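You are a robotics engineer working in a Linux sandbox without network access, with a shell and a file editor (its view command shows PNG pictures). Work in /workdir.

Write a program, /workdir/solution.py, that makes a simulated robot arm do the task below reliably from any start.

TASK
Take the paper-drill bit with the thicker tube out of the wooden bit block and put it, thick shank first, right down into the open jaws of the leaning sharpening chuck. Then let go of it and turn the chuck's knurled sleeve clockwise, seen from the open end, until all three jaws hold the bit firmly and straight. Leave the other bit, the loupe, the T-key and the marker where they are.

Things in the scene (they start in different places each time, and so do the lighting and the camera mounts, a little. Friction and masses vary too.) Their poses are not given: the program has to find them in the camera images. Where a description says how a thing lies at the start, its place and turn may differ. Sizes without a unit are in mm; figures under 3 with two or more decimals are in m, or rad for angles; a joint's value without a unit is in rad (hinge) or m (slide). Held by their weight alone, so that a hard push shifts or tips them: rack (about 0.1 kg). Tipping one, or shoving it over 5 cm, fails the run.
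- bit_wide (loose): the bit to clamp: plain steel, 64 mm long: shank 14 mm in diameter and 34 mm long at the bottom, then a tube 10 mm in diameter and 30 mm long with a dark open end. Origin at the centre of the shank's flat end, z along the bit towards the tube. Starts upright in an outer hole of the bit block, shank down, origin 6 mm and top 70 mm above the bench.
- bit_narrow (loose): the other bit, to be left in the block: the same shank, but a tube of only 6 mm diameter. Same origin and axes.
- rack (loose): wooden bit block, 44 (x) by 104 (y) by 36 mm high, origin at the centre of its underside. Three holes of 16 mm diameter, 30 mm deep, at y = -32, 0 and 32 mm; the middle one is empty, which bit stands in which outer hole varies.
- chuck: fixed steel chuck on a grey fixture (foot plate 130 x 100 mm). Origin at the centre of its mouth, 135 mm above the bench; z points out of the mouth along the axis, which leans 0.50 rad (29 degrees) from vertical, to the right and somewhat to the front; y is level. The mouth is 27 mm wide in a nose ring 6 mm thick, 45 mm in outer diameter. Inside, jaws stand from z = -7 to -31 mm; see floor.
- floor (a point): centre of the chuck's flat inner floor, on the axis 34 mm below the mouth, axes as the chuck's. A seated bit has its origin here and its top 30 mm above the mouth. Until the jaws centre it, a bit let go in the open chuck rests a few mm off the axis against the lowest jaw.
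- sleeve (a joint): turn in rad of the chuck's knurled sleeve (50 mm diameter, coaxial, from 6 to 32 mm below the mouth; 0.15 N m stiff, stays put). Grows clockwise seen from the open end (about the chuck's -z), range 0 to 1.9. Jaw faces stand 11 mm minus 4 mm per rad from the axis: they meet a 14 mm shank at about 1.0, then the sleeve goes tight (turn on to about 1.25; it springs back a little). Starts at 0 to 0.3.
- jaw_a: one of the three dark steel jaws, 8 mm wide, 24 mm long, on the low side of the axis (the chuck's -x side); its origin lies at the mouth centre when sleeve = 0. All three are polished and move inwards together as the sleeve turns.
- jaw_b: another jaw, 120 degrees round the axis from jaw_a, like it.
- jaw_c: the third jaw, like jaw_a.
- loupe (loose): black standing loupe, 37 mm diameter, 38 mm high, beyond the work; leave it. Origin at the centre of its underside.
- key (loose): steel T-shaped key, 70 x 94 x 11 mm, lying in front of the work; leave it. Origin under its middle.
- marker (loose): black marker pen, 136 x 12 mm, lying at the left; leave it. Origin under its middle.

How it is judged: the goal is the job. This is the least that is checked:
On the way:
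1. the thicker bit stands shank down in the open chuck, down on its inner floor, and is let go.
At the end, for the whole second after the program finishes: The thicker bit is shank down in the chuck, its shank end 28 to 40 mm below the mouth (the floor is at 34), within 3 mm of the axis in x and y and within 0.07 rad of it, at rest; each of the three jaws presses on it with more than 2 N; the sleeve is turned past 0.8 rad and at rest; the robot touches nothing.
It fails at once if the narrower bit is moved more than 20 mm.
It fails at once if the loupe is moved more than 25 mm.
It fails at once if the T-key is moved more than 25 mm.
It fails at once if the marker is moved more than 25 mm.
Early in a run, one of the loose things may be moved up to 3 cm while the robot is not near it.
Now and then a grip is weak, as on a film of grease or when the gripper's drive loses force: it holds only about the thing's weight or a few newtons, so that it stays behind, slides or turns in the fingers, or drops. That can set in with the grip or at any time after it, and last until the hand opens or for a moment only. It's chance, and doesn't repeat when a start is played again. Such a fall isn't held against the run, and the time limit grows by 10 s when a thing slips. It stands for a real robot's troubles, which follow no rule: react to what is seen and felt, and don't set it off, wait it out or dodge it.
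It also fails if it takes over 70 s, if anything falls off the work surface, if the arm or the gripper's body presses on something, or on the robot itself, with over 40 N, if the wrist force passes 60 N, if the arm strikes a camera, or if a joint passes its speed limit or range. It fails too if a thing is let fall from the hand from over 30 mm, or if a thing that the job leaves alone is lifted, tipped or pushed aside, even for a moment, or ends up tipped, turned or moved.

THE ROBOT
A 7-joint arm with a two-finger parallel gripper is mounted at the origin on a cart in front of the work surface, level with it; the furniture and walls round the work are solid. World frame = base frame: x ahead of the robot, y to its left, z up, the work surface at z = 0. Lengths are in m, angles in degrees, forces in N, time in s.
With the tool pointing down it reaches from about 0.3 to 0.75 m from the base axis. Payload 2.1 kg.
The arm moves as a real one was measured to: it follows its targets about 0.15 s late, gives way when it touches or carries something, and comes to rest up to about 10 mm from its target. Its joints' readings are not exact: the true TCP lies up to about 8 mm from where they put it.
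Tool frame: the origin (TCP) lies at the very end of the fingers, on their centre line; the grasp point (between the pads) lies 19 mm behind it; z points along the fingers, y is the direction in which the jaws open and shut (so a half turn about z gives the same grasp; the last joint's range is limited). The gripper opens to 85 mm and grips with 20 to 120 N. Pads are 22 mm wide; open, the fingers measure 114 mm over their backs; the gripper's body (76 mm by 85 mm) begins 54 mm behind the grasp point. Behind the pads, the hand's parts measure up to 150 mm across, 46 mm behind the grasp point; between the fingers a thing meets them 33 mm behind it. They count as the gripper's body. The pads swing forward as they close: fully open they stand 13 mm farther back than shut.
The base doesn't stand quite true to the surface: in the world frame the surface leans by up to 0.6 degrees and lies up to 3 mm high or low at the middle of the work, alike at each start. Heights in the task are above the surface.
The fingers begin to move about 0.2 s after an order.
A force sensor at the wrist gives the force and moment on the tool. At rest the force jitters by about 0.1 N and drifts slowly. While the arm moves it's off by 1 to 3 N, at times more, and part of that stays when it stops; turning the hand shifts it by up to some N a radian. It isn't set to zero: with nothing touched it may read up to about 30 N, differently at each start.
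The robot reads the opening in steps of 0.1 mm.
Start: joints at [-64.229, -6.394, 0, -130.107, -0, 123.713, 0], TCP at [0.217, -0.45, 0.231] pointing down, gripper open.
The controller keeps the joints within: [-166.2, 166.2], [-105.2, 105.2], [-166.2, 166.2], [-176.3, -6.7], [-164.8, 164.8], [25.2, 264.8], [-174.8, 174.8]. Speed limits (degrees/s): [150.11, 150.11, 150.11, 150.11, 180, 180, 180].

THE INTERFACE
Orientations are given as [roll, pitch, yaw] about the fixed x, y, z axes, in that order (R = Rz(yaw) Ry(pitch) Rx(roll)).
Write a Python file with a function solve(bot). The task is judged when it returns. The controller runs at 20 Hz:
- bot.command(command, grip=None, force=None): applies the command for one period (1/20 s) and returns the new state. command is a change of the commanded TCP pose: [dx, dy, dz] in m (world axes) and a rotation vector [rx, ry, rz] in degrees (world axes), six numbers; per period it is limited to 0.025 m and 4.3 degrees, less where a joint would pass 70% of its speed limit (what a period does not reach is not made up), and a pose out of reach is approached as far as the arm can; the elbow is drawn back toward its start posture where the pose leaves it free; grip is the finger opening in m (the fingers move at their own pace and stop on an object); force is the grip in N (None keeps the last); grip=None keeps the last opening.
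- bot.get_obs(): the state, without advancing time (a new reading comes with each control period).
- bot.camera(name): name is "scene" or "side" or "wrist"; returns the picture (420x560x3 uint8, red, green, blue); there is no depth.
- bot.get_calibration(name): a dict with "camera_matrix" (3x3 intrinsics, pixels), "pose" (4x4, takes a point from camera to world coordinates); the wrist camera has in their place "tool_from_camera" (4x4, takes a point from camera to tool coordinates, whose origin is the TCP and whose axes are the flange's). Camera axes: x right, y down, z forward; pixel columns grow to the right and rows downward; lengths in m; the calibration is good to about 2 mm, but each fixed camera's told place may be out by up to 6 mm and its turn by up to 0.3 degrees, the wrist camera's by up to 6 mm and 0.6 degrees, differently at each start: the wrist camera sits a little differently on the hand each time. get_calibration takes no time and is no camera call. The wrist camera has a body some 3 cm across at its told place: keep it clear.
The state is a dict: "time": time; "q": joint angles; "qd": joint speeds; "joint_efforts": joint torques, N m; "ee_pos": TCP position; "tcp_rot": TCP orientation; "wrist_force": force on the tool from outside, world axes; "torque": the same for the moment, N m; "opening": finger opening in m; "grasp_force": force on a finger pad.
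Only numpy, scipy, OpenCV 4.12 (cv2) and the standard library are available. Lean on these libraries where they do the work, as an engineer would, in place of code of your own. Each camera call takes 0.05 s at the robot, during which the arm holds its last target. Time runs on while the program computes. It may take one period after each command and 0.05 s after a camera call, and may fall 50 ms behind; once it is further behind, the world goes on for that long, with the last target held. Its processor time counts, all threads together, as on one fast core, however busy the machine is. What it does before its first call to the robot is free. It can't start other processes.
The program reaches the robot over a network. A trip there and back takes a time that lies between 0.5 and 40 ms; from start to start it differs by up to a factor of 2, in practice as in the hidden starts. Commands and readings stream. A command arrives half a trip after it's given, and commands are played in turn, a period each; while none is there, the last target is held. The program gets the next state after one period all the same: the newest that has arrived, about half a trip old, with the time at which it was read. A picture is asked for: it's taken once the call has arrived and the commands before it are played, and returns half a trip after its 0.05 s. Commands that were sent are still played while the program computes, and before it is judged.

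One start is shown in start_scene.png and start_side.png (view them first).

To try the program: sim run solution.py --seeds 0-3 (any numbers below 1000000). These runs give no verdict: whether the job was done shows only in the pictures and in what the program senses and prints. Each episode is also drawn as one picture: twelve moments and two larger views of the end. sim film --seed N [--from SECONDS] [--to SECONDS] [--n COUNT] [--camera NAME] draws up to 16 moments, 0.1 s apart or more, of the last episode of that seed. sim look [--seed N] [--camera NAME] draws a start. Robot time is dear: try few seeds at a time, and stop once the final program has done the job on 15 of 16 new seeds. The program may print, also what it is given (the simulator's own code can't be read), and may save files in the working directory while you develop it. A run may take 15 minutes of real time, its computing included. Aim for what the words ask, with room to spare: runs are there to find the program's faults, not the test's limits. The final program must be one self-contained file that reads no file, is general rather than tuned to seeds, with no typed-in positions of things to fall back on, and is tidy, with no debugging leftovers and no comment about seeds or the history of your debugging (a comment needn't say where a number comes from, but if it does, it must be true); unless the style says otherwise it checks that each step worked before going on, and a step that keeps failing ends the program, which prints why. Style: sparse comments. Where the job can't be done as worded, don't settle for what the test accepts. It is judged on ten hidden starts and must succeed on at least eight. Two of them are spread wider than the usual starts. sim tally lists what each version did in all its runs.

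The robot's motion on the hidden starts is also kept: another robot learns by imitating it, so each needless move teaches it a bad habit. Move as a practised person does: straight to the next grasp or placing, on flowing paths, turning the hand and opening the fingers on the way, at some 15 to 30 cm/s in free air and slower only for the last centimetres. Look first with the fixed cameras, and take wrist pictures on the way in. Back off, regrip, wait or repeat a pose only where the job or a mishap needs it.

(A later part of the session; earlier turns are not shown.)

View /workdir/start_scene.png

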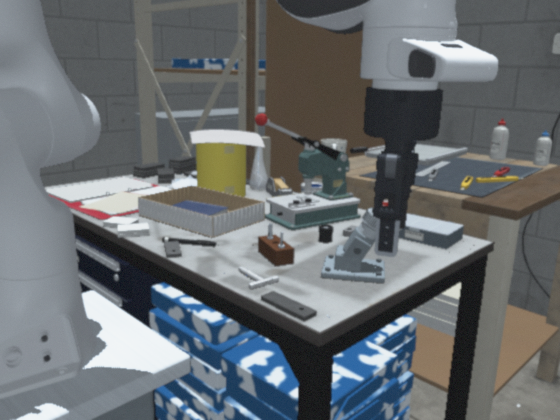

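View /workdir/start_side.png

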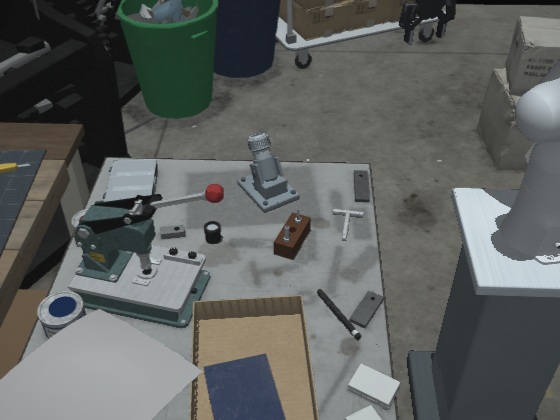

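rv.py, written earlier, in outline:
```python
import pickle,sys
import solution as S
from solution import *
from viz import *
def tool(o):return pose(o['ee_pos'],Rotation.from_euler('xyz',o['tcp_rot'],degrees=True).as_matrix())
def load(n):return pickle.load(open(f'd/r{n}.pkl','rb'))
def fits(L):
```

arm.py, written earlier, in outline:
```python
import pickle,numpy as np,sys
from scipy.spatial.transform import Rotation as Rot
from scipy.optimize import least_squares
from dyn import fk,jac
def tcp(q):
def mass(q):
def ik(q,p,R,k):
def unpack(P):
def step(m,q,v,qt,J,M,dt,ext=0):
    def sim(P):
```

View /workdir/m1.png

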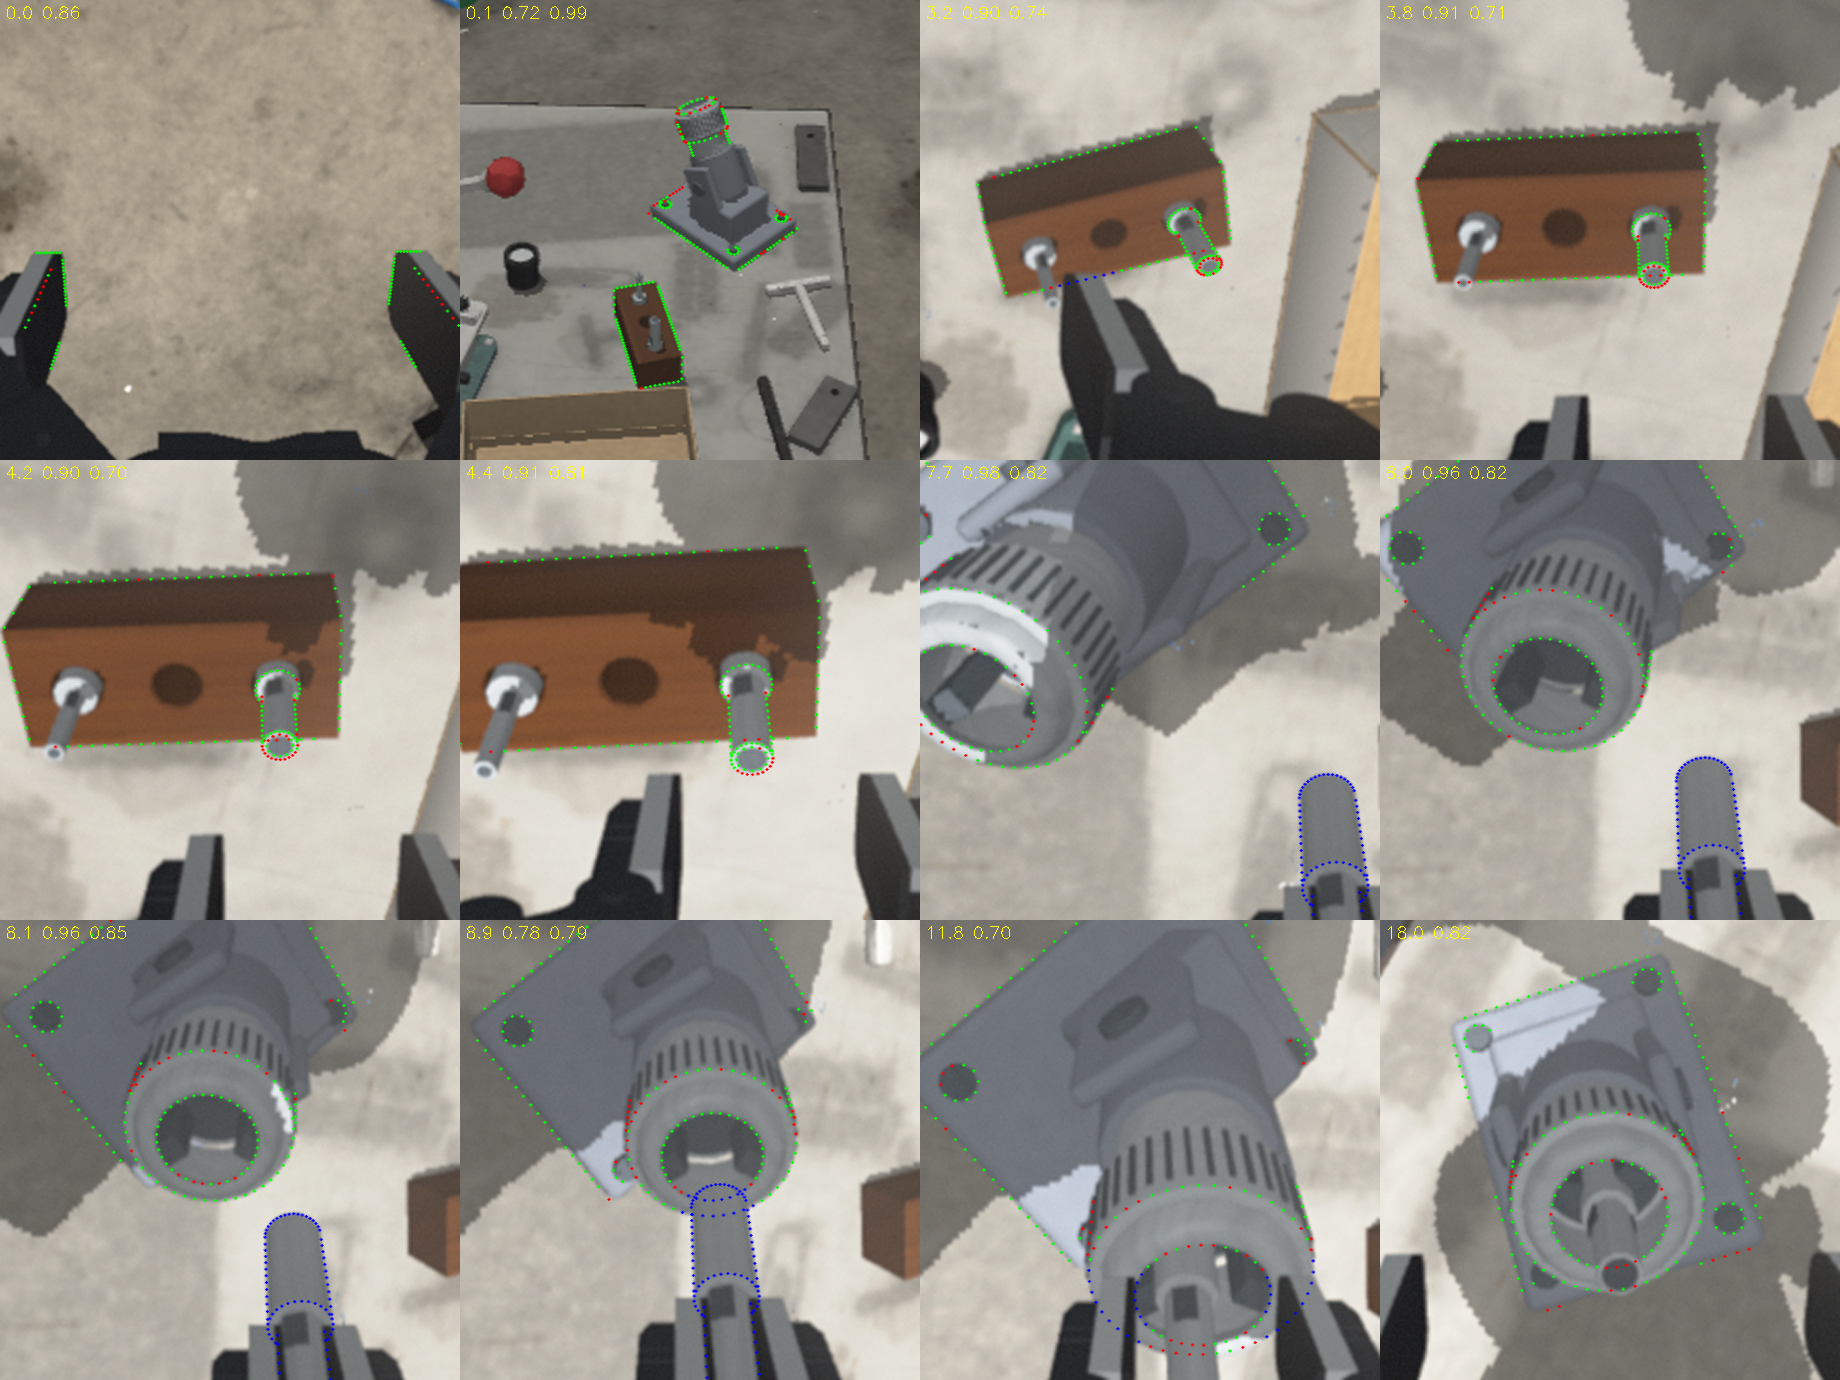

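```bash
cd /workdir; cat > t3.py <<'E'
from rv import *
L=load(sys.argv[1]);out=[]
ch=[F for F in L['fits'] if F[1]=='chuck_outline'][-2:]
for F in ch:
    n,im,a,b=L['pics'][F[0]];v=View(im,F[3],F[4]);v.clear=F[5];C=F[7]@pose(R=LEAN)
    T,s=v.fit(standing_bit_outline,'all',C@pose(.03*EZ),(1,1,5,1,1,1),(5,4,3,2,1.5));print(f(np.linalg.inv(C)@T),s)
    out.append(draw(im,v,[(standing_bit_outline,C@pose(.03*EZ),'all')],110,600));out.append(draw(im,v,[(standing_bit_outline,T,'all')],110,600))
for F in [F for F in L['fits'] if F[1]=='bit_outline'][::3]:
    n,im,a,b=L['pics'][F[0]];v=View(im,F[3],F[4]);out.append(draw(im,v,[(bit_outline,F[7],'all')],130,600));out.append(draw(im,v,[(lambda e:bit_outline(e)[::25],F[7],'all')],130,600))
sheet(out)
E
python3 t3.py 122111
```

View /workdir/m1.png

```text
[ 0.5 -0.3 30.6 -0.1 -0.2 -0.0] 0.273972602739726
[ 0.6 -0.2 28.4 -0.1 -0.7 -0.0] 0.7361111111111112
```

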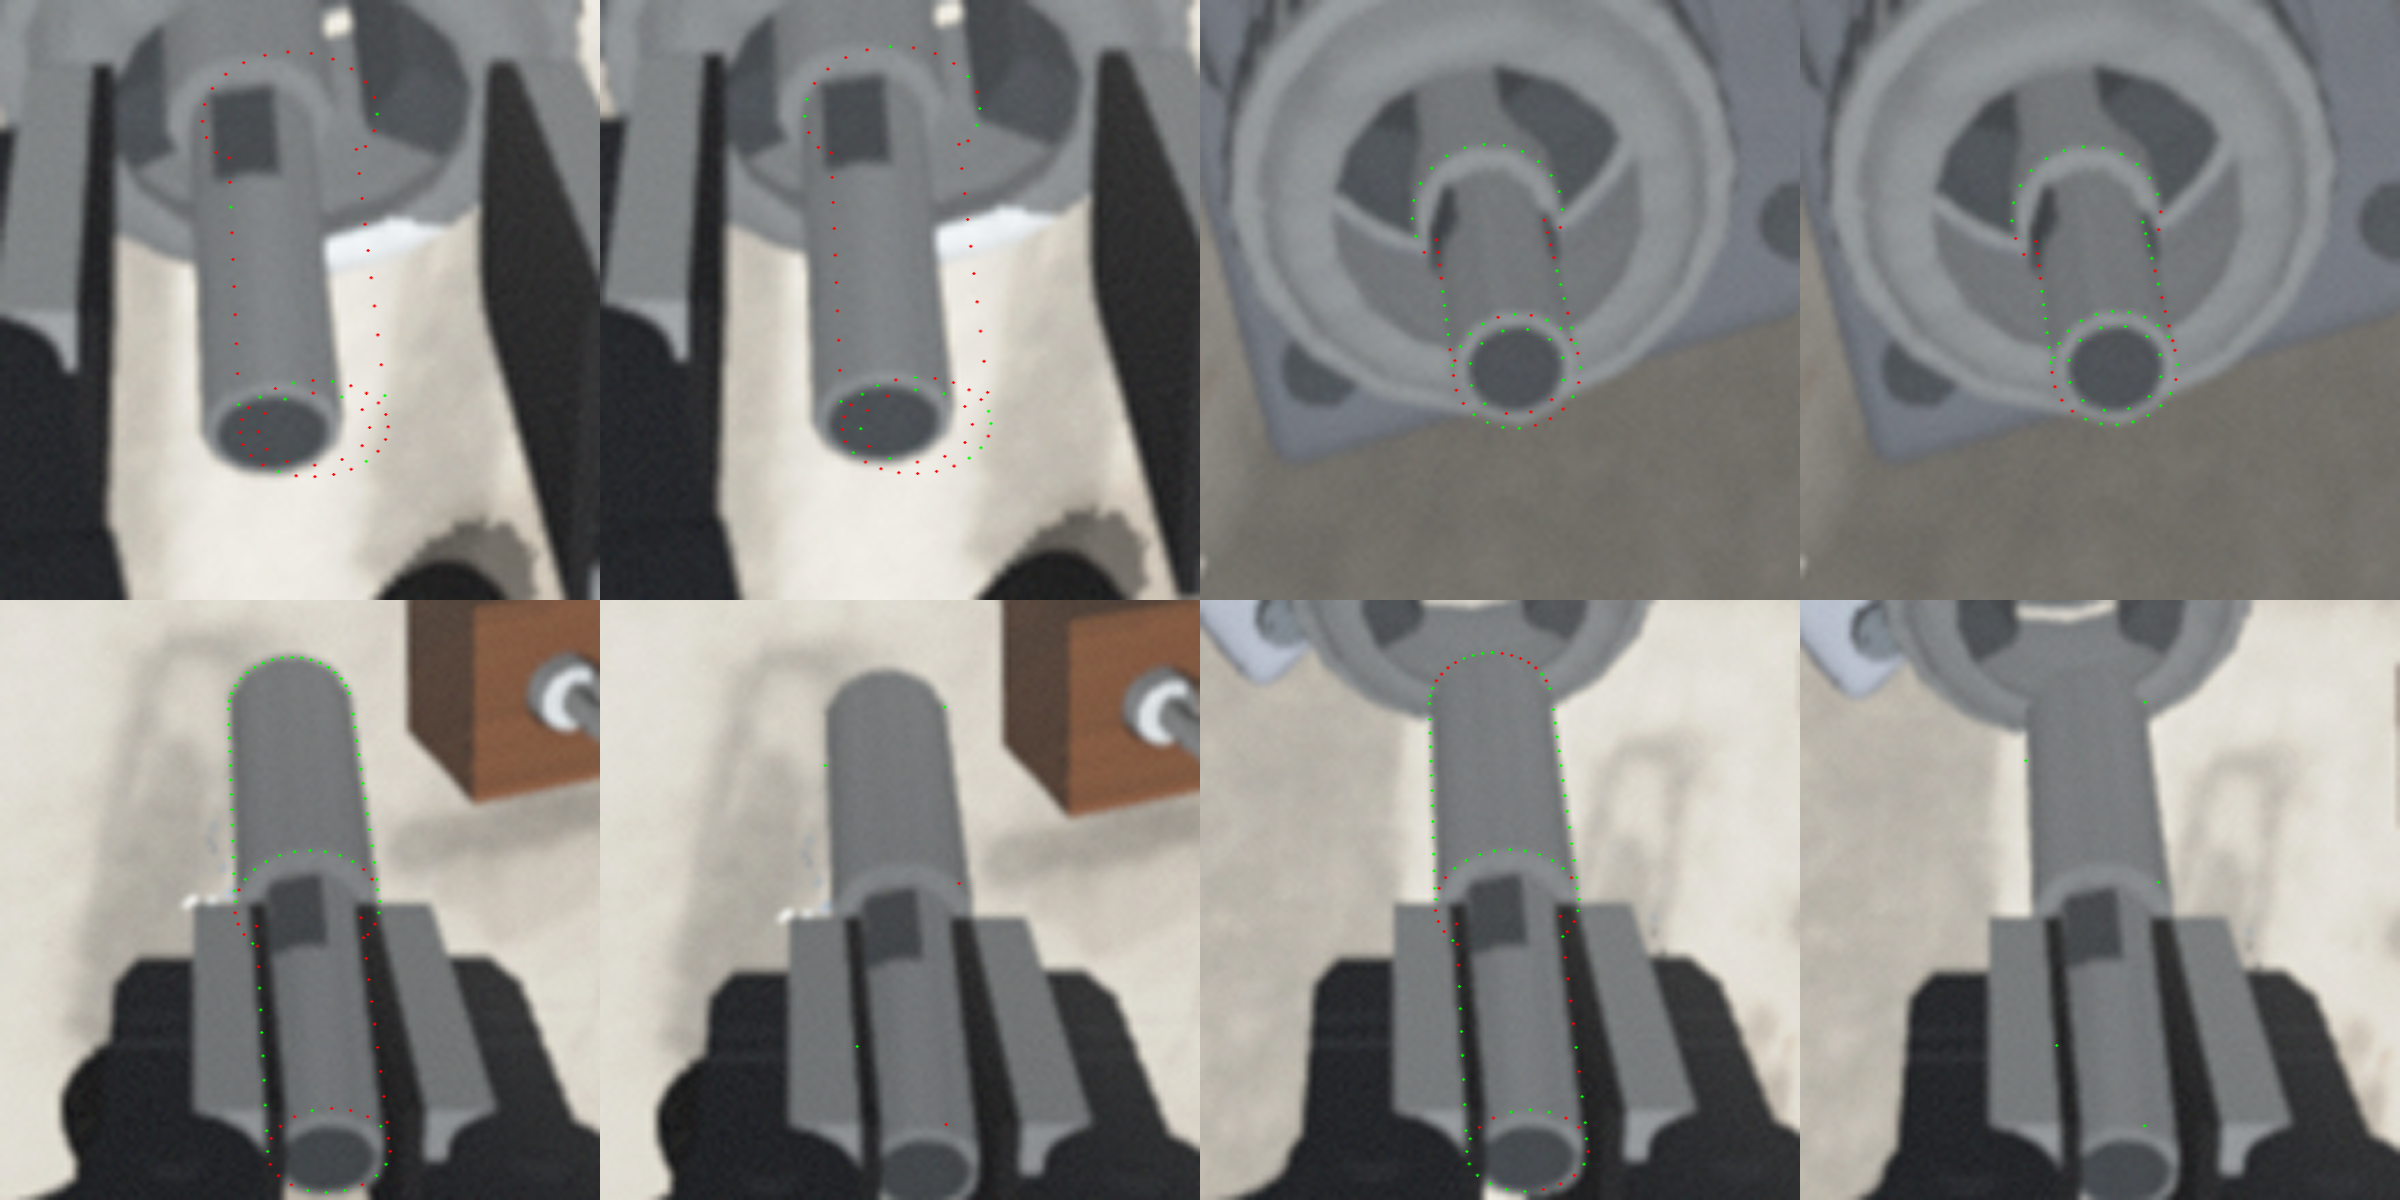

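```bash
cd /workdir; cat > arm2.py <<'E'
from arm import *
import multiprocessing as mp
def segs():
    L,_,c=pickle.load(open('d/ex.pkl','rb'));S=[(L,None)]
    for n in sys.argv[3:]:
        R=pickle.load(open(f'd/r{n}.pkl','rb'));L=[(s[:3,3],s[:3,:3],o) for o,s,*_ in R['obs']];m={a:t for a,t,_ in R['marks']};S.append((L,(m['insert']+1.6,m['release']+.3,[t for a,t,_ in R['marks'] if a=='close'][-1])))
    out=[];dt=.01
    for L,cut in S:
        if cut:L=[l for l in L if l[2]['time']<cut[2]]
        t=np.array([l[2]['time'] for l in L]);Q=np.array([l[2]['q'] for l in L]);q=Q0;QT=[]
        for i,(p,R,o) in enumerate(L):
            q=ik(q,p,R,.046);J=jac(q,p);q=q+.05*(np.eye(7)-np.linalg.pinv(J)@J)@(Q[min(i+3,len(Q)-1)]-q);QT.append(q)
        QT=np.radians(QT);ts=np.arange(t[0]-.1,t[-1]+dt,dt);w=np.ones(len(t))
        if cut:w[(t>cut[0])&(t<cut[1])]=0
        out.append((t,Q,np.array([jac(q,tcp(q)[0]) for q in Q]),[mass(q) for q in Q],np.maximum.accumulate(np.ravel(np.c_[t-.05,t-1e-6])),np.stack([np.vstack([QT[:1],QT[:-1]]),QT],1).reshape(-1,7),ts,w))
    return out
SG=segs();dt=.01
def one(a):
    k,P=a;t,Q,Js,Ms,tk,qk,ts,wt=SG[k];ix=np.clip(np.searchsorted(t,ts),0,len(t)-1)
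    m=unpack(P);q=np.tile(np.radians(Q[0]),(len(P),1));v=q*0;out=[]
    T=np.stack([np.interp(ts[None]-m['delay'][:,None]+.025,tk,qk[:,j]) for j in range(7)],2)
    for n,i in enumerate(ix):out.append(q);q,v=step(m,q,v,T[:,n],Js[i],Ms[i],dt)
    out=np.array(out);x=(t-ts[0])/dt;i=x.astype(int).clip(0,len(ts)-2);w=(x-i)[:,None,None];d=out[i]*(1-w)+out[i+1]*w-np.radians(Q)[:,None]
    return np.einsum('nij,nbj->bni',Js,d)*([1e3]*3+[250]*3)*wt[:,None]
pool=mp.Pool(4)
def sim(P,show=False):
    E=pool.map(one,[(k,P) for k in range(len(SG))])
    if show:print([e[0].std(0) for e in E])
    return np.hstack([e.reshape(len(P),-1) for e in E]+[(P-P0)*float(sys.argv[2])])
def jf(p):
    r=sim(np.vstack([p,p+np.eye(len(p))*.02]));return (r[1:]-r[0]).T/.02
p=pickle.load(open('d/arm.046_4.pkl','rb'))[0];sim(p[None],1)
r=least_squares(lambda p:sim(p[None])[0],p,jf,max_nfev=25);sim(r.x[None],1)
for k,v in unpack(r.x[None]).items():print(k,np.round(v,4).tolist())
pickle.dump((r.x,.046),open('d/%s.pkl'%sys.argv[1],'wb'))
E
time OMP_NUM_THREADS=1 python3 arm2.py armB 3 122111
```

```text
[array([1.25, 0.8 , 0.88, 0.77, 0.81, 0.35]), array([1.8 , 1.19, 1.68, 1.06, 1.09, 0.7 ])]
[array([1.33, 0.78, 0.95, 0.89, 0.88, 0.37]), array([1.14, 1.04, 1.38, 0.76, 1.07, 0.5 ])]
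Kq [[412.0679, 63.4729, 175.4274, 136.1316, 105.0275, 58.8939, 5.5644]]
D [[44.7653, 8.1103, 11.6808, 22.3294, 11.3815, 6.8556, 0.6532]]
f [[0.6235, 1.4525, 0.6901, 2.5758, 2.686, 1.9287, 0.1947]]
arm [[0.4753, 0.2581, 0.6415, 0.854, 0.2341, 0.0658, 0.0298]]
Kx [[468.5685, 468.5685, 468.5685, 8.6439, 8.6439, 8.6439]]
Dx [[13.2779, 13.2779, 13.2779, 1.1411, 1.1411, 1.1411]]
v0 [[0.0014]]
delay [0.0778]
fv [[0.0886, 0.0501, 0.1209, 0.0993, 0.1285, 0.3175, 0.0399]]

real	0m21.286s
user	0m30.265s
sys	0m2.586s
```

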